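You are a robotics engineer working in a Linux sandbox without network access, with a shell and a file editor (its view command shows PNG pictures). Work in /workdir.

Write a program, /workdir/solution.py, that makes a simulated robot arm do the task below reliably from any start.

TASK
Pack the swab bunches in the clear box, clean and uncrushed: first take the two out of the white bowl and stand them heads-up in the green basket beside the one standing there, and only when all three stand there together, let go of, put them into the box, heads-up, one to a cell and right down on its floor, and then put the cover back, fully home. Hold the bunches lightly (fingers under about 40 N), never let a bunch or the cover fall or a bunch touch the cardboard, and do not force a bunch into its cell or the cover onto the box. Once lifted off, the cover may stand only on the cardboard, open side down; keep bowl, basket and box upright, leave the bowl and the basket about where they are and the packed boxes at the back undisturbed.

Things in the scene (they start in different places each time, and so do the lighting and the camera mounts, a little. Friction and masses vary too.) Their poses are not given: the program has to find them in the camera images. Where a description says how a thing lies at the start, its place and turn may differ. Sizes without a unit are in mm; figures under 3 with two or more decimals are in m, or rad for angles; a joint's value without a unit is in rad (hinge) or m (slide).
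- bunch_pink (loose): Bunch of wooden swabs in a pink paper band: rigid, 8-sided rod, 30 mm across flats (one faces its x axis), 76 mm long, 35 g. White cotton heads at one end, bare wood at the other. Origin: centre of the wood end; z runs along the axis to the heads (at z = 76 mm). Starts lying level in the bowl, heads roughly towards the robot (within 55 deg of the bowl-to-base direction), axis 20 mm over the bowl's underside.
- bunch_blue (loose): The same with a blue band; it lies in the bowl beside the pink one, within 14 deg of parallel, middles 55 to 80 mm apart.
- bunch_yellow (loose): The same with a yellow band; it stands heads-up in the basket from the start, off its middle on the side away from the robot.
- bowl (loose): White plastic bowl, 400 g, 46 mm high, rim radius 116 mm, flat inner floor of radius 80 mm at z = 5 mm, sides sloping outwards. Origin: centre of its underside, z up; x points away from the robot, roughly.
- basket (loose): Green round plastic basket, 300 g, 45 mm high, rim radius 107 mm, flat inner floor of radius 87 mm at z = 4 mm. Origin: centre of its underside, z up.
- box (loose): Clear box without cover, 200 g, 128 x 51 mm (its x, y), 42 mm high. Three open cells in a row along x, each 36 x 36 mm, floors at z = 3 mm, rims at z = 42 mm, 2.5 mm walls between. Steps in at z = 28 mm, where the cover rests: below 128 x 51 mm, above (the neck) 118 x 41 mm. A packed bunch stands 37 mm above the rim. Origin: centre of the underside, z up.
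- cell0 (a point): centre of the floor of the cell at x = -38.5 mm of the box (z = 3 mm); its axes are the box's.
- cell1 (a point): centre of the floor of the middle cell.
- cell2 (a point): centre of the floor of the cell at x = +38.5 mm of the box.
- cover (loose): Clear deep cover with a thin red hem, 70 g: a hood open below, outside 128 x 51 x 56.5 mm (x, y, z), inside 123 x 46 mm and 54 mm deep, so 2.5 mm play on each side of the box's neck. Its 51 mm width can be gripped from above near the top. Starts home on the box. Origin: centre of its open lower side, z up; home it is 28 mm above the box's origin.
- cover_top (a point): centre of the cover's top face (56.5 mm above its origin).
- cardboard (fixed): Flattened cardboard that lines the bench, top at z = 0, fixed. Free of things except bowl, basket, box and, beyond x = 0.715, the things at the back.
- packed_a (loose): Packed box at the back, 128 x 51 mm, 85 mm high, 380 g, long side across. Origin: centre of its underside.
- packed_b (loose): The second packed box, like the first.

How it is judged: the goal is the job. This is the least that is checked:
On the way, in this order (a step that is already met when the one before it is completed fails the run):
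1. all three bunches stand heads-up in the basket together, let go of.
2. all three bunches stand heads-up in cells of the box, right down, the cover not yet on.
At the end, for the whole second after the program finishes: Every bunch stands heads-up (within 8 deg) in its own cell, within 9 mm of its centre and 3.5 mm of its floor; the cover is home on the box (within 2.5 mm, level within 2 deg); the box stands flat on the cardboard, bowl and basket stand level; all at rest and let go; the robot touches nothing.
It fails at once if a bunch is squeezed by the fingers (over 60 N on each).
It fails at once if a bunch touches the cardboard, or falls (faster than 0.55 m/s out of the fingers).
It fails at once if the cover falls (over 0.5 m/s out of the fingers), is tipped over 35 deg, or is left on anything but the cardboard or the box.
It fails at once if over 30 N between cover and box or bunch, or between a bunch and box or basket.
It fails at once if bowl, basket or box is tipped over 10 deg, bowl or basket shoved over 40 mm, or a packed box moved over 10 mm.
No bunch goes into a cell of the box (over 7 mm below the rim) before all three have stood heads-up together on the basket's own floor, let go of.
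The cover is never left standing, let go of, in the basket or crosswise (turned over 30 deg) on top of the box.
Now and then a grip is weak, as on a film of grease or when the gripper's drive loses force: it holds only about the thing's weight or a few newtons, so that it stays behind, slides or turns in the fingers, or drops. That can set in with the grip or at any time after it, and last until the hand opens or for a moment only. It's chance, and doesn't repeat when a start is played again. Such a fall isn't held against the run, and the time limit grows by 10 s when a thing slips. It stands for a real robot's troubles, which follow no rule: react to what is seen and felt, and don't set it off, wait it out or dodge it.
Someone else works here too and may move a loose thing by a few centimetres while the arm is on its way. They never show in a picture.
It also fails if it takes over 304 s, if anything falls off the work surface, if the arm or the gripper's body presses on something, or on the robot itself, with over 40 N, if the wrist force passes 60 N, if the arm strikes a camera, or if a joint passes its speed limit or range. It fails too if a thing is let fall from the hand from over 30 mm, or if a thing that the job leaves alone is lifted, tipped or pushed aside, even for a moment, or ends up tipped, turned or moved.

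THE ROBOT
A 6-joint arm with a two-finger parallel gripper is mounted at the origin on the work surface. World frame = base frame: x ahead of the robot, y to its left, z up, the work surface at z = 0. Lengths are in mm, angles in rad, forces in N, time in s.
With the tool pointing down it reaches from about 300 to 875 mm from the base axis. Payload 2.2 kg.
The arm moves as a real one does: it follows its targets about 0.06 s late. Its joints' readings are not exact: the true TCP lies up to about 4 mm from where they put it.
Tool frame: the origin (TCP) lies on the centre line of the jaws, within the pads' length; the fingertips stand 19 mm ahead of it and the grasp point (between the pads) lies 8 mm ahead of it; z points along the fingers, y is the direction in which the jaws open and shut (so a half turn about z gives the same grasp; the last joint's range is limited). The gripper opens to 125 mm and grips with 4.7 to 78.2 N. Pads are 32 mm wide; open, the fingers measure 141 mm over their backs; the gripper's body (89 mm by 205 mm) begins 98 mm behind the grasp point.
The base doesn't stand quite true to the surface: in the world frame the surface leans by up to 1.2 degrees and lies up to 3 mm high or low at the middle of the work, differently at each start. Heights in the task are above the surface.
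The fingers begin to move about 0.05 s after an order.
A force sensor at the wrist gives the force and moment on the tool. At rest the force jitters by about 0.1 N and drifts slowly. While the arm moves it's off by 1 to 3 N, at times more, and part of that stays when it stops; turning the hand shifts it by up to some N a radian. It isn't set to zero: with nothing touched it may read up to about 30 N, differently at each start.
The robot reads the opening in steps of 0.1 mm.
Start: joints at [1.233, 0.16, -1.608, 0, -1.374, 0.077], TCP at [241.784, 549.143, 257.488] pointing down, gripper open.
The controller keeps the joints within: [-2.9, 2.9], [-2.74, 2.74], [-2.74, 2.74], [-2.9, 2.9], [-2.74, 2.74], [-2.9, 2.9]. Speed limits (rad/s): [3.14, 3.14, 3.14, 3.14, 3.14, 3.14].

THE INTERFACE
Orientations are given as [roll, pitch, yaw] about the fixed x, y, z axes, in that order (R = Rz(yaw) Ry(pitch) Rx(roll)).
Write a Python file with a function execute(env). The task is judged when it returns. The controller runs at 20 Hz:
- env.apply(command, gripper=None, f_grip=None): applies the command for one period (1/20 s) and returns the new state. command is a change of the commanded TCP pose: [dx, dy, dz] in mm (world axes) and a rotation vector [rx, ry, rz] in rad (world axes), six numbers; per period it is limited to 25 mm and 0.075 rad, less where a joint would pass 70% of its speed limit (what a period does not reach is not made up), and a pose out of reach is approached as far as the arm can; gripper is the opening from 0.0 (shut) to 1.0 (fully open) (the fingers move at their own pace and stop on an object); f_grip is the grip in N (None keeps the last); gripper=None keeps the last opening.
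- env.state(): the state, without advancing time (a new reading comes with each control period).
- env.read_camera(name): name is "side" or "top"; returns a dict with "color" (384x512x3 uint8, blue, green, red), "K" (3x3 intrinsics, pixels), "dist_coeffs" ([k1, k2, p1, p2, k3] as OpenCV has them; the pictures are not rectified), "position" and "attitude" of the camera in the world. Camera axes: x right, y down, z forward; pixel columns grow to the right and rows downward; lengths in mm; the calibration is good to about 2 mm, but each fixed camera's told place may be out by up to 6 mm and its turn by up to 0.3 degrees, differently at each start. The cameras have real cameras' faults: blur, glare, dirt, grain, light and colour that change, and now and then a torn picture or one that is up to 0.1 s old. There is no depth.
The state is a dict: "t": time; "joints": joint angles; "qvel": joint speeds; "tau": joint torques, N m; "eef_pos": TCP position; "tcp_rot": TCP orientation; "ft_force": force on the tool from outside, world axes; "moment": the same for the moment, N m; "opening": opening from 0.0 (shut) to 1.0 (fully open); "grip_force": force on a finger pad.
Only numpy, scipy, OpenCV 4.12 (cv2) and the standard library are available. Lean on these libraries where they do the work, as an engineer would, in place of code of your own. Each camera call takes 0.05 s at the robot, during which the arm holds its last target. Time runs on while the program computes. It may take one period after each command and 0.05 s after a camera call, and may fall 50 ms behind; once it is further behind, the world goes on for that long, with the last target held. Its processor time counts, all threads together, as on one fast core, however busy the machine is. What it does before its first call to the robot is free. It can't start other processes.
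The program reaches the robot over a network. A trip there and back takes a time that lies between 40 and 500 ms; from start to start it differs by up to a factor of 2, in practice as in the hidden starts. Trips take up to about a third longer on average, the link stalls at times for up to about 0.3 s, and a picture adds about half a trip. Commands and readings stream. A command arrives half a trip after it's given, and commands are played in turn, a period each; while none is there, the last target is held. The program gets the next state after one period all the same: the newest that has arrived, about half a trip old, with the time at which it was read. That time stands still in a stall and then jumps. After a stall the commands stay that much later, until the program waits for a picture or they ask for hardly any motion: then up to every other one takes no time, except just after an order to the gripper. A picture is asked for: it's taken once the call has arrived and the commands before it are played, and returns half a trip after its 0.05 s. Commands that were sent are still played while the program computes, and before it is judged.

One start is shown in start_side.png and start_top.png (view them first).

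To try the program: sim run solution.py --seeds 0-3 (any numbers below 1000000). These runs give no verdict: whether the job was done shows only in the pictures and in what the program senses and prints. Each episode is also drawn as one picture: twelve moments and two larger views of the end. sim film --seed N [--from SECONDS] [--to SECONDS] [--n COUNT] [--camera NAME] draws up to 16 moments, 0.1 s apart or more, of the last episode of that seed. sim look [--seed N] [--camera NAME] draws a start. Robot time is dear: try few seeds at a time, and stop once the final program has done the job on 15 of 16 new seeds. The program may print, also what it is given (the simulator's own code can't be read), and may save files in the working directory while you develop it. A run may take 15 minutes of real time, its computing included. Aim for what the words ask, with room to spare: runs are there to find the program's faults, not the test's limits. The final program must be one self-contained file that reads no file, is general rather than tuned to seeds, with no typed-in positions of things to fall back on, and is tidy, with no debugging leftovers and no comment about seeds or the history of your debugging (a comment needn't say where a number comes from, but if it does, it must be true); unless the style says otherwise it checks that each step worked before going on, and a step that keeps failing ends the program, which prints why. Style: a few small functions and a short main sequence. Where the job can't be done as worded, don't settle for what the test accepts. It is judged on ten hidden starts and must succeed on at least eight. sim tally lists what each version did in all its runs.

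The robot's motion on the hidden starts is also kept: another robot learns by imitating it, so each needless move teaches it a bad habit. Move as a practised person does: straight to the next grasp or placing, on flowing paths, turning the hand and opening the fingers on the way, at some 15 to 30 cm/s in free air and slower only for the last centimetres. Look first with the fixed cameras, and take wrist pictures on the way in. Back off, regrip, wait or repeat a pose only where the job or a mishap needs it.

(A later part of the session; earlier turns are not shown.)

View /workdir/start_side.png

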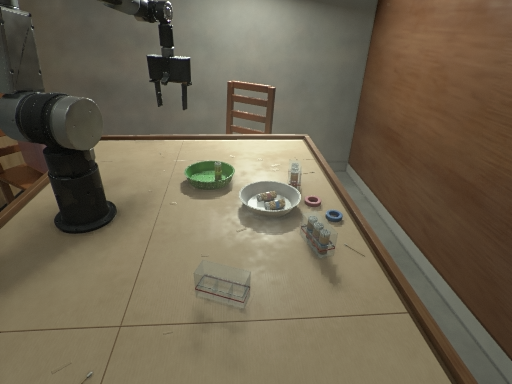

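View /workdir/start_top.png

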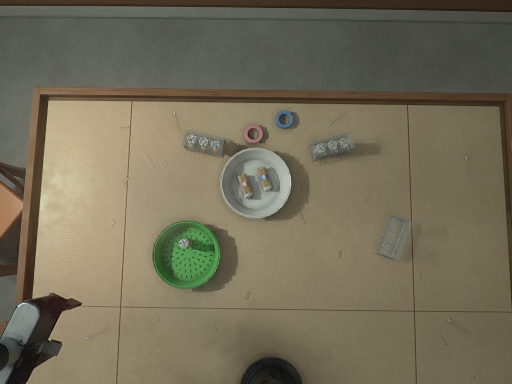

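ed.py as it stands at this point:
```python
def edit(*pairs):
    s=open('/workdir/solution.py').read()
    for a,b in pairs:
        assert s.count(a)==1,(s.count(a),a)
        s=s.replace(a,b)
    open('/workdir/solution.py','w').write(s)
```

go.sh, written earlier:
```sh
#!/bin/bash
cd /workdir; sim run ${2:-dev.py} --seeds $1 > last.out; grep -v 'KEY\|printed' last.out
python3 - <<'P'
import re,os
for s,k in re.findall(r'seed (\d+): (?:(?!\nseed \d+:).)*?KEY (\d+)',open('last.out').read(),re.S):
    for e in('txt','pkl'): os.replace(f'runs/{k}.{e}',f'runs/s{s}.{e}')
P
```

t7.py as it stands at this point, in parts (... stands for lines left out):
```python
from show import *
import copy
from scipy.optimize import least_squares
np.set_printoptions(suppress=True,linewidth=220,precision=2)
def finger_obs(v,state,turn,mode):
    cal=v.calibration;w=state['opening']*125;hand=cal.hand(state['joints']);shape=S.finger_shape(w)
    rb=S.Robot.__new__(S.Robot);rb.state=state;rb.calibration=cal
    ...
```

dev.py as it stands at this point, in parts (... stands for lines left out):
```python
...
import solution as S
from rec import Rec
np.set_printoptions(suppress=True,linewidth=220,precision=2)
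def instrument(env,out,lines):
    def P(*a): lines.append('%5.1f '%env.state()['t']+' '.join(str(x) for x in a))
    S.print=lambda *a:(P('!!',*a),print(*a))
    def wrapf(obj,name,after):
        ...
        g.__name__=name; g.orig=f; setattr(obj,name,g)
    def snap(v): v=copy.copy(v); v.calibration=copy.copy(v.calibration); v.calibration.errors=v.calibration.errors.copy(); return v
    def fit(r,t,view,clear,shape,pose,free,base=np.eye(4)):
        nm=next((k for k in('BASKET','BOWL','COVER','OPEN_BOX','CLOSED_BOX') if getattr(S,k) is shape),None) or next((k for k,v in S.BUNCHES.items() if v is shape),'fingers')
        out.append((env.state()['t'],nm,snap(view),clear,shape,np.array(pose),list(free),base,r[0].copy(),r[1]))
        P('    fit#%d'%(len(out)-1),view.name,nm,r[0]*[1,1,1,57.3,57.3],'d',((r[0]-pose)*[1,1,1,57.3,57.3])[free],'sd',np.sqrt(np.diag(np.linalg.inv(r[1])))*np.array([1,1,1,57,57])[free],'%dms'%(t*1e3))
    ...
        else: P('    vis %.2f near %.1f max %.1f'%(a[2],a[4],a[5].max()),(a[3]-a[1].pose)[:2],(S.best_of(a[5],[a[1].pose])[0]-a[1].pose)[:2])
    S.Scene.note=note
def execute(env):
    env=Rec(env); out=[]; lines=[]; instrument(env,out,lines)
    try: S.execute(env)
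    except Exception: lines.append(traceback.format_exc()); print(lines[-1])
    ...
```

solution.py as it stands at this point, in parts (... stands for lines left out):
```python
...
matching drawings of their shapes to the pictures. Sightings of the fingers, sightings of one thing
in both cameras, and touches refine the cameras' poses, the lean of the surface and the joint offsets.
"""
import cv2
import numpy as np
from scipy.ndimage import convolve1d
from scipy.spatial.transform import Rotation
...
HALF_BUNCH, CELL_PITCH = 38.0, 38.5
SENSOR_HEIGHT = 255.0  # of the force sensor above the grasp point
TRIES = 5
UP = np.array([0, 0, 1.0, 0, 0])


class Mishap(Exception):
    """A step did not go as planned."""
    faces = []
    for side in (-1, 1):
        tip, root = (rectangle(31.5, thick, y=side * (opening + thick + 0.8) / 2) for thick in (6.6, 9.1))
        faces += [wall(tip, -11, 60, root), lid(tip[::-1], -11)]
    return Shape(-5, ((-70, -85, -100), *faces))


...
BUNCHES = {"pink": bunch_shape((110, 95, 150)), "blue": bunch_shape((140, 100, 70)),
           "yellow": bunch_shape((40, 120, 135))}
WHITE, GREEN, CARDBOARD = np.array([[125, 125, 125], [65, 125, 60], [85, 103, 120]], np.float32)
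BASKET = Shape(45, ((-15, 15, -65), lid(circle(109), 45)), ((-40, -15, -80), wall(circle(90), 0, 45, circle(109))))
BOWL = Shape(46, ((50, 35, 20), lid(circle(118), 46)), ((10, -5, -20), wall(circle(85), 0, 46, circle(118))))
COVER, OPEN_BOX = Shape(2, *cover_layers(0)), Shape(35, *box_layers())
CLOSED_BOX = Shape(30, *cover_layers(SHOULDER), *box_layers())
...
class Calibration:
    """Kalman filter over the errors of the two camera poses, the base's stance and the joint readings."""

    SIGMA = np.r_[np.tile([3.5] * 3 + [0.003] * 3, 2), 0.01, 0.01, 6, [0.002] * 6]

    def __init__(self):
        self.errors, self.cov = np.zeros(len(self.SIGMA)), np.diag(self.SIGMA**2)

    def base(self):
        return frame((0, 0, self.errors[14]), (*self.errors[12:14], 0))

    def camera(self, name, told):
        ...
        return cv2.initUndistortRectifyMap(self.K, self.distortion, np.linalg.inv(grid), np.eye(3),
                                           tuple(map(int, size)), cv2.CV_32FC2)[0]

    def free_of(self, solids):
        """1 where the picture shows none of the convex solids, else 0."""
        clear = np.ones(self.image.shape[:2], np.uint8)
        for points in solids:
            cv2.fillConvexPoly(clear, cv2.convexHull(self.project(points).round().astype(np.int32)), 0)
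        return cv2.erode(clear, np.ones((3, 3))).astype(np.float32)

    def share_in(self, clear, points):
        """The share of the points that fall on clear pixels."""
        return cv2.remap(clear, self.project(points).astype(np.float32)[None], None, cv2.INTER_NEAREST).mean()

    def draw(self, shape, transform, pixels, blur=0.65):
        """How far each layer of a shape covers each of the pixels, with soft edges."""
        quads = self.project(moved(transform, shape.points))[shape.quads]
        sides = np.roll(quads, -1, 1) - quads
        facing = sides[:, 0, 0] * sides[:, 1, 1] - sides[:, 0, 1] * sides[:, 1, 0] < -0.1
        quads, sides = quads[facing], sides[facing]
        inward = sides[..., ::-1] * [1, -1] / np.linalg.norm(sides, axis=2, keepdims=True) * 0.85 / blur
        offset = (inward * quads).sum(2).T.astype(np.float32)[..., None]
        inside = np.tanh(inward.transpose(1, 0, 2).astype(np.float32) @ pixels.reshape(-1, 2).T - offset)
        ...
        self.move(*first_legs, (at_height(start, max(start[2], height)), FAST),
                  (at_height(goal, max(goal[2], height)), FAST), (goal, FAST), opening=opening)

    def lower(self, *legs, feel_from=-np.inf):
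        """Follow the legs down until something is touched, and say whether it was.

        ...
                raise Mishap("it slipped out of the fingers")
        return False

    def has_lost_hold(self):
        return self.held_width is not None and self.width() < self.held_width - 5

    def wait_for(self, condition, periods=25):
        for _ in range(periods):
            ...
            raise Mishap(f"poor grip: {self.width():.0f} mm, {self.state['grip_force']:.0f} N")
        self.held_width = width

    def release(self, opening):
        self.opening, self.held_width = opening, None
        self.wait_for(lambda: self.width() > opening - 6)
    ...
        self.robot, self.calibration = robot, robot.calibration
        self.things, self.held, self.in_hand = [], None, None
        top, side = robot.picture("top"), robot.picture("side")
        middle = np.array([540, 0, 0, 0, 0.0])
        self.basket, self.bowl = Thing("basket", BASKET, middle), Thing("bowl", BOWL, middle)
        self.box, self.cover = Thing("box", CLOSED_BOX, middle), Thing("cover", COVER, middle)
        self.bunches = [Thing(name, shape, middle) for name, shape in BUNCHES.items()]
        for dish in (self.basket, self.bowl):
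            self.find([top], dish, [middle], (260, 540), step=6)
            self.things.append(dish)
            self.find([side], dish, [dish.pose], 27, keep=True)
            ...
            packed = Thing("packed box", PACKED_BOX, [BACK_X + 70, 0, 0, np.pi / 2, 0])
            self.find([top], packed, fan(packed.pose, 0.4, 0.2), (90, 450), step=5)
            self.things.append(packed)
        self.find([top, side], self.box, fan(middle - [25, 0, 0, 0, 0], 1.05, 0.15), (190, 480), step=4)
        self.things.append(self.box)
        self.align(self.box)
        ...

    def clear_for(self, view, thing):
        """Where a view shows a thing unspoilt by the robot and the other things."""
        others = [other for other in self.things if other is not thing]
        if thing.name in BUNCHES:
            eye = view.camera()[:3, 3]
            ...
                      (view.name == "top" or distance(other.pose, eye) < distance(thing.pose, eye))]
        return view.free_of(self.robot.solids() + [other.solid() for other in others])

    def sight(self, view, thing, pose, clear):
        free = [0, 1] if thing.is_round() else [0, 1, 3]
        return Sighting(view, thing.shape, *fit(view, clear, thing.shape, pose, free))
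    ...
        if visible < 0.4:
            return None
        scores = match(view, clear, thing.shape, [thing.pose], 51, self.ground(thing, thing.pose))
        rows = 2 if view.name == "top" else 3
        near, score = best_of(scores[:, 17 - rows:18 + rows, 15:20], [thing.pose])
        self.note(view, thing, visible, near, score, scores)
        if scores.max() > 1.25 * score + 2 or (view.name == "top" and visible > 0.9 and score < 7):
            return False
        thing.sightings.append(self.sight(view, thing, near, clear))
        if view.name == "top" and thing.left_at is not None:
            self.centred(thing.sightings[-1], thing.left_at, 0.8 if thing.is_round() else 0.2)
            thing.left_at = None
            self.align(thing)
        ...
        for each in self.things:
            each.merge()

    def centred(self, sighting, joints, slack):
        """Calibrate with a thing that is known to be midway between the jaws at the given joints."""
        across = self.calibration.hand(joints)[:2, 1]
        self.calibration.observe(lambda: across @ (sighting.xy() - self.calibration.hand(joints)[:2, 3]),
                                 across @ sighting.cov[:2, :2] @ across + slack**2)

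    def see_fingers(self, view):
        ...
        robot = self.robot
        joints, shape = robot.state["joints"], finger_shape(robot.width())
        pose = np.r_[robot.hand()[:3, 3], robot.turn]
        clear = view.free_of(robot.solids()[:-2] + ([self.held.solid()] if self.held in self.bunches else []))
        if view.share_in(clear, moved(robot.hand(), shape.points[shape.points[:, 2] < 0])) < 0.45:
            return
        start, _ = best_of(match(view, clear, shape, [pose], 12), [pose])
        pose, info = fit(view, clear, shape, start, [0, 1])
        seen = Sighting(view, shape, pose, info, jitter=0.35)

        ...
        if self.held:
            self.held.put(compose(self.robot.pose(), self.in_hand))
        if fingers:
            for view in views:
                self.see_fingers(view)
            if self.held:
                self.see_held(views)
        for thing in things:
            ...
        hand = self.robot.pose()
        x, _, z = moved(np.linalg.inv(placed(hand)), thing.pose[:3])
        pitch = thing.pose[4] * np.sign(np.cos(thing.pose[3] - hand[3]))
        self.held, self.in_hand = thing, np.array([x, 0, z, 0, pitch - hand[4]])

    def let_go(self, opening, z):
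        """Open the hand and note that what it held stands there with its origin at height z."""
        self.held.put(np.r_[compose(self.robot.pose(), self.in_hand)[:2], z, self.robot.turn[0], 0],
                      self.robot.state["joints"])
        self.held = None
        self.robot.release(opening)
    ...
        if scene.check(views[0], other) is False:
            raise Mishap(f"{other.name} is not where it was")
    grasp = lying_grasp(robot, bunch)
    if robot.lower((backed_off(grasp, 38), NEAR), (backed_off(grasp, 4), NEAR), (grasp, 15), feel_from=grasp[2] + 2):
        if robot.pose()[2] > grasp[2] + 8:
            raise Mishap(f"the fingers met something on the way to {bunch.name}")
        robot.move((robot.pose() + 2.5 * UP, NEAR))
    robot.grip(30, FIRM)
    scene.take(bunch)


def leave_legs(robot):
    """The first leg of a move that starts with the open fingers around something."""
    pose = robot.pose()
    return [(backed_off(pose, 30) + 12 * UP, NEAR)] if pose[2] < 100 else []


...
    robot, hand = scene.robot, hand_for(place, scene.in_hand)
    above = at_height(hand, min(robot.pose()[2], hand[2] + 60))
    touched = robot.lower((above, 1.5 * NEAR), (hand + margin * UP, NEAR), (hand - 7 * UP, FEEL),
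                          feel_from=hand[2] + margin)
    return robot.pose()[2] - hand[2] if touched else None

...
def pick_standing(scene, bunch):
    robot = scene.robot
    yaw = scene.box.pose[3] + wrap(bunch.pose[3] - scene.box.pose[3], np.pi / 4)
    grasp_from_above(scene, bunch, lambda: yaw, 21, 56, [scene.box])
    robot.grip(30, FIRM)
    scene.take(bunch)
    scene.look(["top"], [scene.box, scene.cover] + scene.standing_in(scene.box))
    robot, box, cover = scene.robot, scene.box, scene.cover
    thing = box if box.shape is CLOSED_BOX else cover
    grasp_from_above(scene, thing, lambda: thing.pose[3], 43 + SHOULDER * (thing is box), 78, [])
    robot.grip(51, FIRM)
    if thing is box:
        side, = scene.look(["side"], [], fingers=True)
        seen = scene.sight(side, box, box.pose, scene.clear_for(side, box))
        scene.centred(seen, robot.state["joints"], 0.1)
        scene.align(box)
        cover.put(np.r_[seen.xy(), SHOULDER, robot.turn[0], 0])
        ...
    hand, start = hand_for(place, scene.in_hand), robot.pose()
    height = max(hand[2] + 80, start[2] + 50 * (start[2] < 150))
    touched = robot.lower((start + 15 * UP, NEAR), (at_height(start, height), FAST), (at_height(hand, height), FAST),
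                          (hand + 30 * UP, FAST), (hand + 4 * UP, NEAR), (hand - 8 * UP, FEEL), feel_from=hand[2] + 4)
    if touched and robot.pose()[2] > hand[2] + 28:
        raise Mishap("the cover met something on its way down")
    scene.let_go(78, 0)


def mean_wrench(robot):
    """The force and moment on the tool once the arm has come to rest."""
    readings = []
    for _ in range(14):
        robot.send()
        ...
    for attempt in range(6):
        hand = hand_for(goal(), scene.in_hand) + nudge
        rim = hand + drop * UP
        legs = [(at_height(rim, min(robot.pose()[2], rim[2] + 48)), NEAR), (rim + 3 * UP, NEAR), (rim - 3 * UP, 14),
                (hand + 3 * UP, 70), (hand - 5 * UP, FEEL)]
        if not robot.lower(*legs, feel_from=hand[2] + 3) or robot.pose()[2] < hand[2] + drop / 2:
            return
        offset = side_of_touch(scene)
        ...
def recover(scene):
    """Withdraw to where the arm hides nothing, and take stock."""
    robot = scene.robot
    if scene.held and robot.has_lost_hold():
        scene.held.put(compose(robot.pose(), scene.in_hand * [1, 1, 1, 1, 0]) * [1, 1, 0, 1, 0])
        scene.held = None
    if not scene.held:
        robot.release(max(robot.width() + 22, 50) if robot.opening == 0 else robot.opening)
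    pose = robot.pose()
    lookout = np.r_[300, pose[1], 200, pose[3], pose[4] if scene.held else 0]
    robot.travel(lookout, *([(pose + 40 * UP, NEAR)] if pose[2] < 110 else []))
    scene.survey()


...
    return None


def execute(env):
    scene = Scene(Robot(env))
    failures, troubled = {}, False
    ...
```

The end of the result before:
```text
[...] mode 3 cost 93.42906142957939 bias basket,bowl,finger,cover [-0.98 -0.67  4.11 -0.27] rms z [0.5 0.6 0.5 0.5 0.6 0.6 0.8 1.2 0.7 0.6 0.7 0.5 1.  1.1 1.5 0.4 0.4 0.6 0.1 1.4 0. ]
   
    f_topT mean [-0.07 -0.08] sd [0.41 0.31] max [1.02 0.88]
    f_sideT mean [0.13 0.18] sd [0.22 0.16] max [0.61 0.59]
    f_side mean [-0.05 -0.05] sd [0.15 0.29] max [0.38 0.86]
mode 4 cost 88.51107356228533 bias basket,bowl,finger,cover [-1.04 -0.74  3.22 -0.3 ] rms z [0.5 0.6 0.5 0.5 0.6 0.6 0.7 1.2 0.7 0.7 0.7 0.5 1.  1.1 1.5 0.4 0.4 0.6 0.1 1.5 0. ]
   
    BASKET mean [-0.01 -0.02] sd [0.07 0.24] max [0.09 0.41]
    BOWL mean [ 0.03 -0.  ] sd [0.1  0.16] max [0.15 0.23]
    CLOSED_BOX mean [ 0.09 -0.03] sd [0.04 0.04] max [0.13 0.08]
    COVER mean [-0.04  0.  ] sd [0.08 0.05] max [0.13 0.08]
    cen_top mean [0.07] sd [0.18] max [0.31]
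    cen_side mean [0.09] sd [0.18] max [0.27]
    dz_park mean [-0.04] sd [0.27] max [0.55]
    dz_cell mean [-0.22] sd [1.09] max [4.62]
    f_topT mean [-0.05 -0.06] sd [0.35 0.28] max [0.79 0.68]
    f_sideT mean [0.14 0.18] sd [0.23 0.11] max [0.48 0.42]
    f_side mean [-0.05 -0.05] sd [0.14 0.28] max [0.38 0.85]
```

```bash
cd /workdir; python3 - <<'E'
from ed import edit
s=open('solution.py').read()
def between(a,b): i=s.index(a); return s[i:s.index(b,i)]
edit(("wall(tip, -11, 60, root), lid(tip[::-1], -11)","wall(tip, -8, 60, root), lid(tip[::-1], -8)"),
('''Shape(45, ((-15, 15, -65), lid(circle(109), 45)), ((-40, -15, -80), wall(circle(90), 0, 45, circle(109))))''','''Shape(44, ((-15, 15, -65), lid(circle(109), 44)), ((-40, -15, -80), wall(circle(90), -1, 44, circle(109))))'''),
('''Shape(46, ((50, 35, 20), lid(circle(118), 46)), ((10, -5, -20), wall(circle(85), 0, 46, circle(118))))''','''Shape(45, ((50, 35, 20), lid(circle(118), 45)), ((10, -5, -20), wall(circle(85), -1, 45, circle(118))))'''),
("0.01, 0.01, 6, [0.002] * 6]","0.011, 0.011, 2.5, [0.0025] * 6]"),
("        return frame((0, 0, self.errors[14]), (*self.errors[12:14], 0))","        return frame(MIDDLE[:3] + [0, 0, self.errors[14]], (*self.errors[12:14], 0)) @ frame(-MIDDLE[:3])"),
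("UP = np.array([0, 0, 1.0, 0, 0])\n","UP = np.array([0, 0, 1.0, 0, 0])\nMIDDLE = np.array([540.0, 0, 0, 0, 0])  # of the work area\n"),
(between('''        middle = np.array([540''','''        for dish in'''),'''        self.basket, self.bowl = Thing("basket", BASKET, MIDDLE), Thing("bowl", BOWL, MIDDLE)
        self.box, self.cover = Thing("box", CLOSED_BOX, MIDDLE), Thing("cover", COVER, MIDDLE)
        self.bunches = [Thing(name, shape, MIDDLE) for name, shape in BUNCHES.items()]
'''),("dish, [middle]","dish, [MIDDLE]"),("fan(middle - [25, 0, 0, 0, 0], 1.05, 0.15), (190, 480)","fan(MIDDLE, 1.05, 0.15), (200, 480)"),
(between("    def free_of(","    def share_in"),'''    def free_of(self, solids):
        """1 where the picture shows none of the convex solids, else 0."""
        clear = np.ones(self.image.shape[:2], np.uint8)
        for points in solids:
            cv2.fillConvexPoly(clear, cv2.convexHull(self.project(points).round().astype(np.int32)), 0)
        return cv2.erode(clear, np.ones((3, 3))).astype(np.float32)

    def silhouette(self, points, clear):
        """A view in which a black thing around the points stands out evenly, whatever lies behind it."""
        grey = np.maximum.reduce(cv2.split(self.image))
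        around = (1 - self.free_of([points + shift for shift in (-18, 18)] + [points])) * clear
        black, bright = np.percentile(grey[cv2.dilate(around, np.ones((7, 7))) * clear > 0], [3, 60])
        behind = np.maximum(cv2.dilate(grey, np.ones((3, 3))) - black, (bright - black) / 2 + 1)
        out = copy.copy(self)
        out.image = cv2.merge([100 * np.clip((grey - black) / behind, 0, 1).astype(np.float32)] * 3)
        return out

'''),("import cv2\n","import copy\n\nimport cv2\n"),
('''        start, _ = best_of(match(view, clear, shape, [pose], 12), [pose])
''','''        view = view.silhouette(moved(robot.hand(), shape.points), clear)
        start, _ = best_of(match(view, clear, shape, [pose], 15), [pose])
'''),("((-70, -85, -100), *faces)","((-100, -100, -100), *faces)"),
('''        clear = view.free_of(robot.solids()[:-2] + ([self.held.solid()] if self.held in self.bunches else []))
''','''        clear = view.free_of(robot.solids()[:-2])
'''),
('''            for view in views:
                self.see_fingers(view)
''','''            for view in views if self.held not in self.bunches else ():
                self.see_fingers(view)
'''),
(between("    def lower(","    def has_lost_hold"),'''    def lower(self, *legs, feel=()):
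        """Follow the legs down until something is touched, and say whether it was.

        Within each (top, bottom) range of heights in `feel` the command stays so little ahead of the
        arm that the delay of the link cannot build up much force.
        """
        path, rest, self.force = self.plan(legs), self.state["ft_force"][2], LIGHT
        heights = [self.calibration.hand(row[:6])[2, 3] for row in path]
        i = waited = 0
        while waited < 7:
            z = self.hand()[2, 3]
            top = max([top for top, bottom in feel if z > bottom], default=-np.inf)
            if self.state["ft_force"][2] - rest > (3 if z < top + 1 else 5):
                here, touch = np.r_[self.joints, self.turn], np.r_[self.state["joints"], self.turn]
                for row in np.linspace(here, touch, 2 + int(abs(z - self.pose()[2]) / 12))[1:]:
                    self.send(row)
                return True
            if i < len(path) and (heights[i] > min(z, top) - 2.5 or abs(self.pose()[2] - z) < 1):
                self.send(path[i])
                i += 1
            else:
                self.send()
                waited = waited + 1 if i == len(path) else waited + 0.1
            if self.has_lost_hold():
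                raise Mishap("it slipped out of the fingers")
        return False

'''),
(between("    def grip(","    def release"),'''    def grip(self, width):
        """Close on something of the given width; if the grip has no force, let go and close once more."""
        for _ in range(2):
            self.opening, self.force = 0.0, FIRM
            if not self.wait_for(lambda: self.width() < width + 4) or self.width() < width - 3:
                break
            if self.wait_for(lambda: self.state["grip_force"] > 0.7 * FIRM, 8) and self.width() > width - 3:
                self.held_width = width
                return
            if self.width() < width - 3:
                break
            self.release(width + 12)
        raise Mishap(f"poor grip: {self.width():.0f} mm, {self.state['grip_force']:.0f} N")

'''),
(between("        others = [other for other in self.things if other is not thing]","    def sight("),'''        others, eye = [other for other in self.things if other is not thing], view.camera()[:3, 3]
        if thing is self.cover:
            others = [other for other in others if other.shape is PACKED_BOX]
        elif thing is self.box and self.cover is not self.held and self.cover.pose[2] > 0:
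            others = [other for other in others if other is not self.cover]
        elif thing in self.bunches:
            others = [other for other in others if other in self.bunches or other.shape is PACKED_BOX]
        behind = [other for other in others if thing in self.bunches and view.name == "side"
                  and distance(other.pose, eye) > distance(thing.pose, eye)]
        clear = view.free_of(self.robot.solids() + [other.solid() for other in others if other not in behind])
        if behind:
            clear *= np.maximum(view.free_of([other.solid() for other in behind]), 1 - view.free_of([thing.solid()]))
        return clear

'''),
('''        rows = 2 if view.name == "top" else 3
        near, score = best_of(scores[:, 17 - rows:18 + rows, 15:20], [thing.pose])
''','''        slack = 2 if thing.sightings or not thing.is_round() else 5
        rows = slack + (view.name == "side")
        near, score = best_of(scores[:, 17 - rows:18 + rows, 17 - slack:18 + slack], [thing.pose])
'''),
("self.centred(thing.sightings[-1], thing.left_at, 0.8 if thing.is_round() else 0.2)","self.centred(thing.sightings[-1], thing.left_at)"),
("    def centred(self, sighting, joints, slack):","    def centred(self, sighting, joints):"),("across + slack**2)","across + 0.02)"),
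('scene.centred(seen, robot.state["joints"], 0.1)','scene.centred(seen, robot.state["joints"])'),
('''self.robot.turn[0], 0],
                      self.robot.state["joints"])''','''self.robot.turn[0], 0],
                      self.robot.joints if self.held is self.cover else None)'''),
('''        self.held, self.in_hand = thing, np.array([x, 0, z, 0, pitch - hand[4]])
''','''        self.held, self.in_hand = thing, np.array([x, 0, z, 0, pitch - hand[4]])
        self.taken_from, self.taken_at = thing.pose.copy(), self.robot.state["joints"]
'''),
('''(grasp, 15), feel_from=grasp[2] + 2):''','''(grasp, 20), feel=[(grasp[2] + 2, 0)]):'''),
('''        robot.move((robot.pose() + 2.5 * UP, NEAR))
    robot.grip(30, FIRM)''','''        robot.move((robot.pose() + 2.5 * UP, NEAR))
    robot.grip(30)'''),("    robot.grip(30, FIRM)\n","    robot.grip(30)\n"),("robot.grip(51, FIRM)","robot.grip(51)"),
("feel_from=hand[2] + margin)","feel=[(hand[2] + margin, 0)])"),("feel_from=hand[2] + 4)","feel=[(hand[2] + 4, 0)])"),
('''(rim - 3 * UP, 14),''','''(rim - 4 * UP, FEEL),'''),
("feel_from=hand[2] + 3) or","feel=[(rim[2] + 3, rim[2] - 1), (hand[2] + 3, 0)]) or"),
('''        raise Mishap("the cover met something on its way down")
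    scene.let_go(78, 0)
''','''        raise Mishap("the cover met something on its way down")
    if touched and scene.taken_from[2] == SHOULDER:
        height = lambda joints: scene.calibration.hand(joints)[2, 3]
        scene.calibration.observe(lambda: height(scene.taken_at) - height(robot.joints) - SHOULDER, 0.7**2)
    scene.let_go(78, 0)
    scene.look(["top"], scene.standing_in(scene.basket))
'''),
('''    grasp_from_above(scene, bunch, lambda: yaw, 21, 56, [scene.box])''','''    unseen = [other for other in scene.standing_in(scene.basket) if other is not bunch and not other.sightings]
    grasp_from_above(scene, bunch, lambda: yaw, 21, 56, unseen + [scene.cover])'''),
('''            self.centred(thing.sightings[-1], thing.left_at)
            thing.left_at = None
''','''            self.centred(thing.sightings[-1], thing.left_at)
            thing.left_at = None
'''),
(between("    if scene.held and robot.has_lost_hold():","    pose = robot.pose()\n    lookout"),'''    if scene.held and robot.has_lost_hold():
        lost, scene.held, hand = scene.held, None, robot.hand()[:3, 3]
        robot.release(robot.held_width + 22)
        if np.linalg.norm(hand - scene.calibration.hand(scene.taken_at)[:3, 3]) < 110 and scene.stayed_behind:
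            return lost.put(scene.taken_from)
        lost.put(np.r_[hand[:2], 0, robot.turn[0], 0])
    elif not scene.held and robot.opening == 0:
        robot.release(max(robot.width() + 22, 50))
'''))
edit(('''        if np.linalg.norm(hand - scene.calibration.hand(scene.taken_at)[:3, 3]) < 110 and scene.stayed_behind:
''','''        rise = hand - scene.calibration.hand(scene.taken_at)[:3, 3]
        if np.hypot(*rise[:2]) < 8 and rise[2] < 55:
'''),
('''        lost, scene.held, hand = scene.held, None, robot.hand()[:3, 3]
''','''        lost, scene.held, hand = scene.held, None, robot.lost_at
'''),
('''        return self.held_width is not None and self.width() < self.held_width - 5
''','''        if self.held_width is None or self.width() > self.held_width - 5:
            self.lost_at = self.hand()[:3, 3]
            return False
        return True
'''))
s=open('dev.py').read()
s=s.replace("def execute(env):",'''import io
NAMES={id(getattr(S,k)):k for k in('BASKET','BOWL','COVER','OPEN_BOX','CLOSED_BOX','PACKED_BOX')};NAMES.update({id(v):k for k,v in S.BUNCHES.items()})
class Pk(pickle.Pickler):
    def persistent_id(s,o):
        if isinstance(o,S.Shape): return NAMES.get(id(o))
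        if isinstance(o,Rec): return 'env'
        if isinstance(o,np.ndarray) and o.shape==(384,512,3): return 'img'
class Un(pickle.Unpickler):
    def persistent_load(s,k): return None if k in('env','img') else S.BUNCHES.get(k) or getattr(S,k)
snaps=[]
def snapshots(env):
    f=getattr(S.Scene.look,'orig',S.Scene.look)
    def look(s,cams,things,fingers=False):
        b=io.BytesIO();Pk(b).dump((s,cams,things,fingers));snaps.append((b.getvalue(),len(env.pics)));return f(s,cams,things,fingers)
    look.orig=f;S.Scene.look=look
def execute(env):''').replace("instrument(env,out,lines)\n    try","instrument(env,out,lines); snaps.clear(); snapshots(env)\n    try").replace("    ims={}","    pickle.dump(snaps,open('/workdir/runs/%d.snap'%k,'wb'))\n    ims={}").replace("'CLOSED_BOX') if","'CLOSED_BOX','PACKED_BOX') if")
open('dev.py','w').write(s)
E
sed -i "s/('txt','pkl')/('txt','pkl','snap')/" go.sh
cat > brief.sh <<'E'
for s in "$@"; do echo; echo == $s; grep '!!\|STEP\|take\|lower\|held \|False\|Error\|observe' runs/s$s.txt | sed 's/ q \[.*//; s/ +- .*chi2/ X/; s/observe/o/; s/last leg z/>/; s/[0-9]*ms//'| awk '/STEP/{printf "\n%s",$1} {$1="";printf "%s |",$0}' | sed 's/  */ /g'; done
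E
./go.sh 6-10; bash brief.sh 6 7 8 9 10
```

```text
seed 6: ran (70.68 s, 1.29 s of it while the program computed)
  peaks (forces smoothed over 0.04 s; joint_speed as a share of its limit): {'wrist_N': 9.82, 'joint_speed': 0.41}
    Done: the bunches are packed and the cover is home.
seed 7: ran (87.08 s, 1.41 s of it while the program computed)
  peaks (forces smoothed over 0.04 s; joint_speed as a share of its limit): {'wrist_N': 12.04, 'joint_speed': 0.42}
    16 s, stand_in_basket: it slipped out of the fingers
    57 s, put_in_cell: box is not where it was
    Done: the bunches are packed and the cover is home.
seed 8: ran (74.39 s, 1.28 s of it while the program computed)
  peaks (forces smoothed over 0.04 s; joint_speed as a share of its limit): {'wrist_N': 11.51, 'joint_speed': 0.41}
    Done: the bunches are packed and the cover is home.
seed 9: ran (82.49 s, 1.47 s of it while the program computed)
  peaks (forces smoothed over 0.04 s; joint_speed as a share of its limit): {'wrist_N': 10.4, 'joint_speed': 0.32}
    Done: the bunches are packed and the cover is home.
seed 10: ran (68.43 s, 1.18 s of it while the program computed)
  peaks (forces smoothed over 0.04 s; joint_speed as a share of its limit): {'wrist_N': 15.0, 'joint_speed': 0.41}
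    Done: the bunches are packed and the cover is home.
seed 6 drawn, picture: /workdir/pics/film_32_6.png
seed 7 drawn, picture: /workdir/pics/film_32_7.png
seed 8 drawn, picture: /workdir/pics/film_32_8.png
seed 9 drawn, picture: /workdir/pics/film_32_9.png
seed 10 drawn, picture: /workdir/pics/film_32_10.png
5 run

== 6
 o [ -4.64 -14.59] X 1.6 | o [-1.91 -1.75] X 0.8 | o [ 0.66 -2. ] X 0.4 |
0.8 STEP pick_lying ['pink'] | o [-2.2 2.1] X 0.4 | o [ 1.36 -13.78] X 2.4 | lower False [479.85 391.65 27. -3.47 -33. ] > 27.0 | take pink [ 8.77 0. -14.04 0. -57. ] w 30.0 |
5.3 STEP stand_in_basket [] | held [ 11.27 0. -11.55 0. -56.87] | lower True [534.23 59.55 59.13 -36.22 56.87] > 50.7 |
10.5 STEP pick_lying ['blue'] | o [-0.21 1.85] X 1.2 | o [ 1.04 -1.33] X 0.3 | lower False [491.78 326.52 27. -2.36 -33. ] > 27.0 | take blue [ 8.77 0. -14.04 0. -57. ] w 29.9 |
15.6 STEP stand_in_basket [] | held [ 11.52 0. -15.62 0. -57.11] | lower True [534.94 134.86 59.54 55.41 57.11] > 53.2 |
21.7 STEP pick_cover [] | o [ 1.86 -4.29] X 2.4 | lower False [ 595.85 -199.64 71. 36.68 0. ] > 71.0 | o [ 0.93 -2.27] X 1.3 | o [-0.27] X 0.0 | o [ 0.22 -0.5 ] X 0.2 | take cover [ 0.29 0. -43.08 0. 0. ] w 51.1 |
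26.2 STEP park_cover [] | lower True [ 431.76 -199.52 45.33 36.68 0. ] > 35.1 | o [-2.28] X 1.5 |
28.9 STEP pick_standing ['pink'] | o [1.87 1.67] X 1.3 | lower False [531.14 63.73 63. 53.79 0. ] > 63.0 | take pink [ -0. 0. -21. 0. 0.] w 29.9 | o [-0.27] X 0.1 | o [-0.93 0.27] X 0.6 |
33.1 STEP put_in_cell [] | held [ -0.84 0. -18.79 0. -0.28] | lower True [ 627.69 -174.75 61.67 36.84 0.28] > 54.8 |
38.6 STEP pick_standing ['yellow'] | o [0.91 0.76] X 0.3 | lower False [600.69 106.53 63. 45. 0. ] > 63.0 | take yellow [ -0. 0. -21. 0. 0.] w 29.9 |
42.8 STEP put_in_cell [] | held [ -0.08 0. -20.07 0. -0.64] | lower True [ 596.41 -198.41 61.77 36.94 0.64] > 56.1 |
48.8 STEP pick_standing ['blue'] | o [ 0.88 -0.13] X 0.3 | lower False [532.29 129.59 63. 55.41 0. ] > 63.0 | take blue [ -0. 0. -21. 0. 0.] w 29.9 |
53.1 STEP put_in_cell [] | held [ 0.04 0. -20.46 0. 0.73] | lower True [ 565.29 -221.97 61.79 37.01 -0.73] > 56.5 |
59.1 STEP pick_cover [] | o [ 0.88 -1.04] X 0.6 | lower False [ 431.59 -199.87 43. 36.48 0. ] > 43.0 | take cover [ -0. 0. -43. 0. 0.] w 50.9 |
62.5 STEP put_cover_on [] | o [-0.03 -1.07] X 0.2 | held [ -0.97 0. -42.31 0. -0.18] | lower False [ 595.92 -198. 65.31 37.03 0.18] > 65.3 |
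69.2 STEP None None | !! Done: the bunches are packed and the cover is home. |
== 7
 o [ 3.07 -18.55] X 1.1 | o [0.03 2.87] X 0.3 | o [0.6 1.7] X 0.4 |
0.8 STEP pick_lying ['pink'] | o [-2.43 0. ] X 0.4 | o [ 0.16 -5.73] X 0.7 | lower False [459.38 128.05 27. -8.51 -27. ] > 27.0 | take pink [ 10.19 0. -13.05 0. -63. ] w 29.9 |
5.5 STEP stand_in_basket [] | held [ 9.18 0. -13.72 0. -61.43] | lower True [437.51 328.71 58.76 -30.5 61.43] > 49.6 |
10.6 STEP pick_lying ['blue'] | o [ 1.53 -1.56] X 1.4 | o [0.42 2.08] X 0.3 | lower False [452.35 53.89 27. 1.24 -24. ] > 27.0 | take blue [ 10.86 0. -12.5 0. -66. ] w 29.9 |
15.6 STEP stand_in_basket [] | !! 16 s, stand_in_basket: it slipped out of the fingers |
16.8 STEP pick_lying ['blue'] | o [-0.03 -1.21] X 0.7 | o [-0.03 -1.04] X 0.1 | lower False [450.37 52.85 27. 1.62 -21. ] > 27.0 | take blue [ 11.5 0. -11.91 0. -69.01] w 29.9 |
20.1 STEP stand_in_basket [] | held [ 14.65 0. -13.46 0. -70.05] | lower True [446.74 419.41 58.88 141.52 70.05] > 53.4 |
26.7 STEP pick_cover [] | o [ 1.44 -1.17] X 1.0 | lower False [ 452.21 -162.47 71. -16.33 0. ] > 71.0 | o [ 0.28 -2.43] X 0.8 | o [-0.8] X 0.2 | o [0.05 0.07] X 0.0 | take cover [ -0.03 0. -43.06 0. 0. ] w 50.9 |
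32.4 STEP park_cover [] | lower True [ 619.04 -361.65 46.72 -16.32 0. ] > 35.1 | o [-3.6] X 2.8 |
35.4 STEP pick_standing ['pink'] | o [-0.6 3.14] X 0.3 | lower False [432.45 334.05 63. -30.5 0. ] > 63.0 | take pink [ -0. 0. -21. 0. 0.] w 29.9 | o [0.05] X 0.0 | o [0.19 1.59] X 0.9 |
41.3 STEP put_in_cell [] | held [ 0.99 0. -19.19 0. -1.13] | lower True [ 489.96 -172.98 59.13 -16.52 1.13] > 55.2 |
48.2 STEP pick_standing ['yellow'] | o [-0.27 -3.16] X 0.2 | lower False [507.6 381.51 63. 0. 0. ] > 63.0 | take yellow [ -0. 0. -21. 0. 0.] w 30.2 |
53.4 STEP put_in_cell [] | held [ 0.75 0. -18.04 0. -0.12] | check side box False [ 453.23 -162.12 0. -16.44 0. ] | !! 57 s, put_in_cell: box is not where it was |
58.3 STEP put_in_cell [] | held [ 0.17 0. -18.84 0. 0.38] | lower True [ 453.53 -162.17 59.13 -16.76 -0.38] > 54.8 |
63.4 STEP pick_standing ['blue'] | o [-0.87 -0.44] X 0.2 | lower False [453.66 413.52 63. -38.5 0. ] > 63.0 | take blue [ -0. 0. -21. 0. -0.] w 29.9 |
68.8 STEP put_in_cell [] | held [ 1.67 0. -18.24 0. -0.02] | lower True [ 415.56 -150.54 59.11 -16.7 0.02] > 54.2 |
75.6 STEP pick_cover [] | o [0.49 0.08] X 0.1 | lower False [ 618.09 -361.7 43. -16.13 0. ] > 43.0 | take cover [ 0. 0. -43. 0. 0.] w 50.9 |
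79.6 STEP put_cover_on [] | o [1.16 0.17] X 0.8 | held [ 0.65 0. -42.73 0. 0.01] | lower True [ 453.11 -161.53 72.05 -16.82 -0.01] > 65.7 |
85.6 STEP None None | !! Done: the bunches are packed and the cover is home. |
== 8
 o [1.09 4.11] X 0.2 | o [-0.57 -0.41] X 0.1 | o [-0.65 -0.61] X 0.2 |
1.0 STEP pick_lying ['pink'] | o [-0.5 0.76] X 0.0 | o [ 1.04 -9.8 ] X 1.7 | lower False [430.67 300.01 27. 7.44 -33. ] > 27.0 | take pink [ 8.77 0. -14.04 0. -57. ] w 29.9 |
5.6 STEP stand_in_basket [] | held [ 8.5 0. -10.13 0. -58.27] | lower True [521.2 -57.47 57.63 -47.97 58.27] > 47.6 |
11.0 STEP pick_lying ['blue'] | o [ 1.12 -0.08] X 0.4 | o [ 1.58 -1.05] X 0.6 | lower False [440.58 235.34 27. 7.97 -30. ] > 27.0 | take blue [ 9.49 0. -13.56 0. -60. ] w 29.9 |
16.4 STEP stand_in_basket [] | held [ 10.5 0. -17.52 0. -59.93] | lower True [524.71 20.84 57.96 43.77 59.93] > 52.9 |
22.7 STEP pick_cover [] | o [ 1.09 -5.13] X 2.9 | lower False [ 567.56 -314.87 71. -28.01 0. ] > 71.0 | o [-0.03 -3.96] X 3.5 | o [-0.92] X 0.2 | o [-0.1 -0.19] X 0.0 | take cover [ -0.7 0. -43.38 0. 0. ] w 50.9 |
27.6 STEP park_cover [] | lower True [ 404.51 -314.27 43.21 -28.01 0. ] > 35.4 | o [-0.22] X 0.0 |
31.0 STEP pick_standing ['pink'] | o [0.78 0.57] X 0.3 | lower False [518.01 -51.2 63. -47.97 0. ] > 63.0 | take pink [ -0. 0. -21. 0. 0.] w 29.9 | o [-0.18] X 0.0 | o [ 0.39 -0.28] X 0.1 |
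35.5 STEP put_in_cell [] | held [ -0.66 0. -20.58 0. -0.84] | lower True [ 603.74 -332.22 62.57 -27.99 0.84] > 56.6 |
41.6 STEP pick_standing ['yellow'] | o [0.86 0.44] X 0.3 | lower False [593.12 -16.67 63. -45. 0. ] > 63.0 | take yellow [ -0. 0. -21. 0. 0.] w 30.2 |
46.1 STEP put_in_cell [] | held [ -0.09 0. -20.25 0. -0.54] | lower True [ 569.08 -313.73 62.7 -27.9 0.54] > 56.2 |
52.1 STEP pick_standing ['blue'] | o [0.24 1.67] X 0.3 | lower False [519.46 13.42 63. -46.24 0. ] > 63.0 | take blue [ 0. 0. -21. 0. 0.] w 29.9 |
56.8 STEP put_in_cell [] | held [ 0.92 0. -20.98 0. 1.86] | lower True [ 533.54 -294.18 63.11 -27.74 -1.86] > 56.9 |
63.0 STEP pick_cover [] | o [ 0.78 -0.34] X 0.4 | lower False [ 403.41 -313.73 43. -28.17 0. ] > 43.0 | take cover [ -0. 0. -43. 0. 0.] w 50.9 |
66.6 STEP put_cover_on [] | o [-0.35 -2.36] X 1.6 | held [ 0.03 0. -42.49 0. 0.36] | lower True [ 568.56 -312.78 70.13 -27.73 -0.36] > 65.5 |
72.9 STEP None None | !! Done: the bunches are packed and the cover is home. |
== 9
 o [13.95 -2.75] X 3.3 | o [-0.93 -0.22] X 0.2 | o [-0.03 -0.49] X 0.0 |
0.8 STEP pick_lying ['pink'] | o [2.18 2.22] X 0.5 | o [ 2.86 -5.23] X 1.9 | lower False [472.68 122.76 27. 19.67 -27. ] > 27.0 | take pink [ 10.19 0. -13.05 0. -63. ] w 29.9 |
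5.7 STEP stand_in_basket [] | held [ 8.22 0. -13.41 0. -63.59] | lower True [428.9 411.43 55.75 153.47 63.59] > 48.3 |
11.9 STEP pick_lying ['blue'] | o [-1.2 -0.01] X 0.5 | o [ 2.26 -0.27] X 1.6 | lower False [506.61 62.04 27. 23.94 -33. ] > 27.0 | take blue [ 8.77 0. -14.04 0. -57. ] w 29.9 |
17.9 STEP stand_in_basket [] | held [ 9.36 0. -13.85 0. -57.1 ] | lower True [398.1 353.56 57.4 130.54 57.1 ] > 50.4 |
23.9 STEP pick_cover [] | o [-0.3 -5.68] X 4.1 | lower False [ 554.69 -244.58 71. 19.41 0. ] > 71.0 | o [ 1.21 -1.85] X 1.5 | o [1.26] X 0.6 | o [ 0.33 -0.01] X 0.1 | take cover [ -0.39 0. -41.87 0. 0. ] w 51.1 |
29.4 STEP park_cover [] | lower False [ 389.58 -244.88 33.87 19.41 0. ] > 33.9 |
33.8 STEP pick_standing ['blue'] | o [-0.41 7.8 ] X 1.9 | lower False [403.96 347.44 63. 40.54 0. ] > 63.0 | take blue [ -0. 0. -21. 0. 0.] w 29.9 | o [-0.52] X 0.2 | o [-1.15 -1.69] X 1.4 |
39.3 STEP put_in_cell [] | held [ -0.55 0. -20.95 0. 0.87] | lower True [ 591.37 -231.87 61.44 19.75 -0.87] > 57.0 |
46.3 STEP pick_standing ['yellow'] | o [-0.03 -1.76] X 0.1 | lower False [491.37 367.61 63. 0. 0. ] > 63.0 | take yellow [ -0. 0. -21. 0. 0.] w 31.4 |
51.7 STEP put_in_cell [] | held [ -0.12 0. -21.77 0. 0.42] | lower True [ 554.78 -244.71 63.18 19.99 -0.42] > 57.8 |
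58.8 STEP pick_standing ['pink'] | o [-0.68 3.64] X 0.5 | lower False [438.82 407.94 63. 18.46 0. ] > 63.0 | take pink [ -0. 0. -21. 0. -0.] w 29.9 |
64.5 STEP put_in_cell [] | held [ -0.53 0. -21.57 0. 0.64] | lower True [ 519.26 -257.93 62.67 20.09 -0.64] > 57.6 |
71.7 STEP pick_cover [] | o [ 2.62 -1.44] X 4.0 | lower False [ 389.88 -244.64 43. 19.22 0. ] > 43.0 | take cover [ -0. 0. -43. 0. 0.] w 50.9 |
75.1 STEP put_cover_on [] | o [ 0.21 -2.71] X 1.6 | held [ -0.85 0. -42.59 0. 0.29] | lower True [ 554.72 -244.37 69.67 20.17 -0.29] > 65.6 |
81.1 STEP None None | !! Done: the bunches are packed and the cover is home. |
== 10
 o [ 0.03 -15.34] X 1.8 | o [ 0.81 -8.41] X 2.1 | o [-0.8 -0.48] X 0.2 |
0.8 STEP pick_lying ['pink'] | o [-1.02 6.45] X 1.8 | o [ 0.58 -4.72] X 0.5 | lower False [488.03 222.97 27. -15.41 -33. ] > 27.0 | take pink [ 8.77 0. -14.04 0. -57. ] w 29.9 |
5.4 STEP stand_in_basket [] | held [ 10.8 0. -10.11 0. -55.41] | lower True [604.36 -13.02 57.47 -80.1 55.41] > 49.6 |
10.8 STEP pick_lying ['blue'] | o [0.13 0.33] X 0.0 | o [ 0.92 -2.34] X 0.4 | lower False [468.65 164.37 27. -21.2 -33. ] > 27.0 | take blue [ 8.77 0. -14.04 0. -57. ] w 29.9 |
16.0 STEP stand_in_basket [] | held [ 11.23 0. -15.89 0. -59.48] | lower True [641.65 54.51 58.01 57.43 59.48] > 52.7 |
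22.3 STEP pick_cover [] | o [ 2.4 -5.7] X 4.7 | lower False [ 586.83 -190.42 71. 18.23 0. ] > 71.0 | o [-0.13 -3.33] X 1.4 | o [0.4] X 0.0 | o [-0.24 -0.53] X 0.2 | take cover [ 0.41 0. -42.32 0. 0. ] w 50.9 |
26.6 STEP park_cover [] | lower True [ 422.39 -190.92 43.25 18.23 0. ] > 34.3 | o [-0.93] X 0.4 |
29.7 STEP pick_standing ['pink'] | o [ 0.45 -2.29] X 0.7 | lower False [606.66 -10.13 63. 9.91 0. ] > 63.0 | take pink [ 0. 0. -21. 0. 0.] w 29.9 | o [0.54] X 0.2 | o [-0.33 0.13] X 0.1 |
33.9 STEP put_in_cell [] | held [ -0.47 0. -21.34 0. -0.49] | lower True [ 624.32 -178.14 61.56 18.33 0.49] > 57.3 |
39.2 STEP pick_standing ['yellow'] | o [ 0.21 -1.55] X 0.3 | lower False [693.25 -1.65 63. 0. 0. ] > 63.0 | take yellow [ -0. 0. -21. 0. 0.] w 29.9 |
43.0 STEP put_in_cell [] | held [ -0.27 0. -18.97 0. 0.17] | lower True [ 587.56 -190.45 61.94 18.34 -0.17] > 55.0 |
48.2 STEP pick_standing ['blue'] | o [ 0.78 -0.83] X 0.4 | lower False [637.45 45.15 63. 12.42 0. ] > 63.0 | take blue [ -0. 0. -21. 0. 0.] w 29.9 |
52.2 STEP put_in_cell [] | held [ 0.07 0. -21.22 0. -0.57] | lower True [ 551.04 -202.75 61.92 18.47 0.57] > 57.2 |
57.9 STEP pick_cover [] | o [ 1.31 -0.46] X 0.9 | lower False [ 422.16 -190.61 43. 18.06 0. ] > 43.0 | take cover [ -0. 0. -43. 0. 0.] w 50.9 |
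61.3 STEP put_cover_on [] | o [-0.39 -2.47] X 1.0 | held [ -0.58 0. -43.21 0. 0.55] | lower True [ 587.3 -190.18 72.56 18.55 -0.55] > 66.2 |
67.0 STEP None None | !! Done: the bunches are packed and the cover is home. |
```

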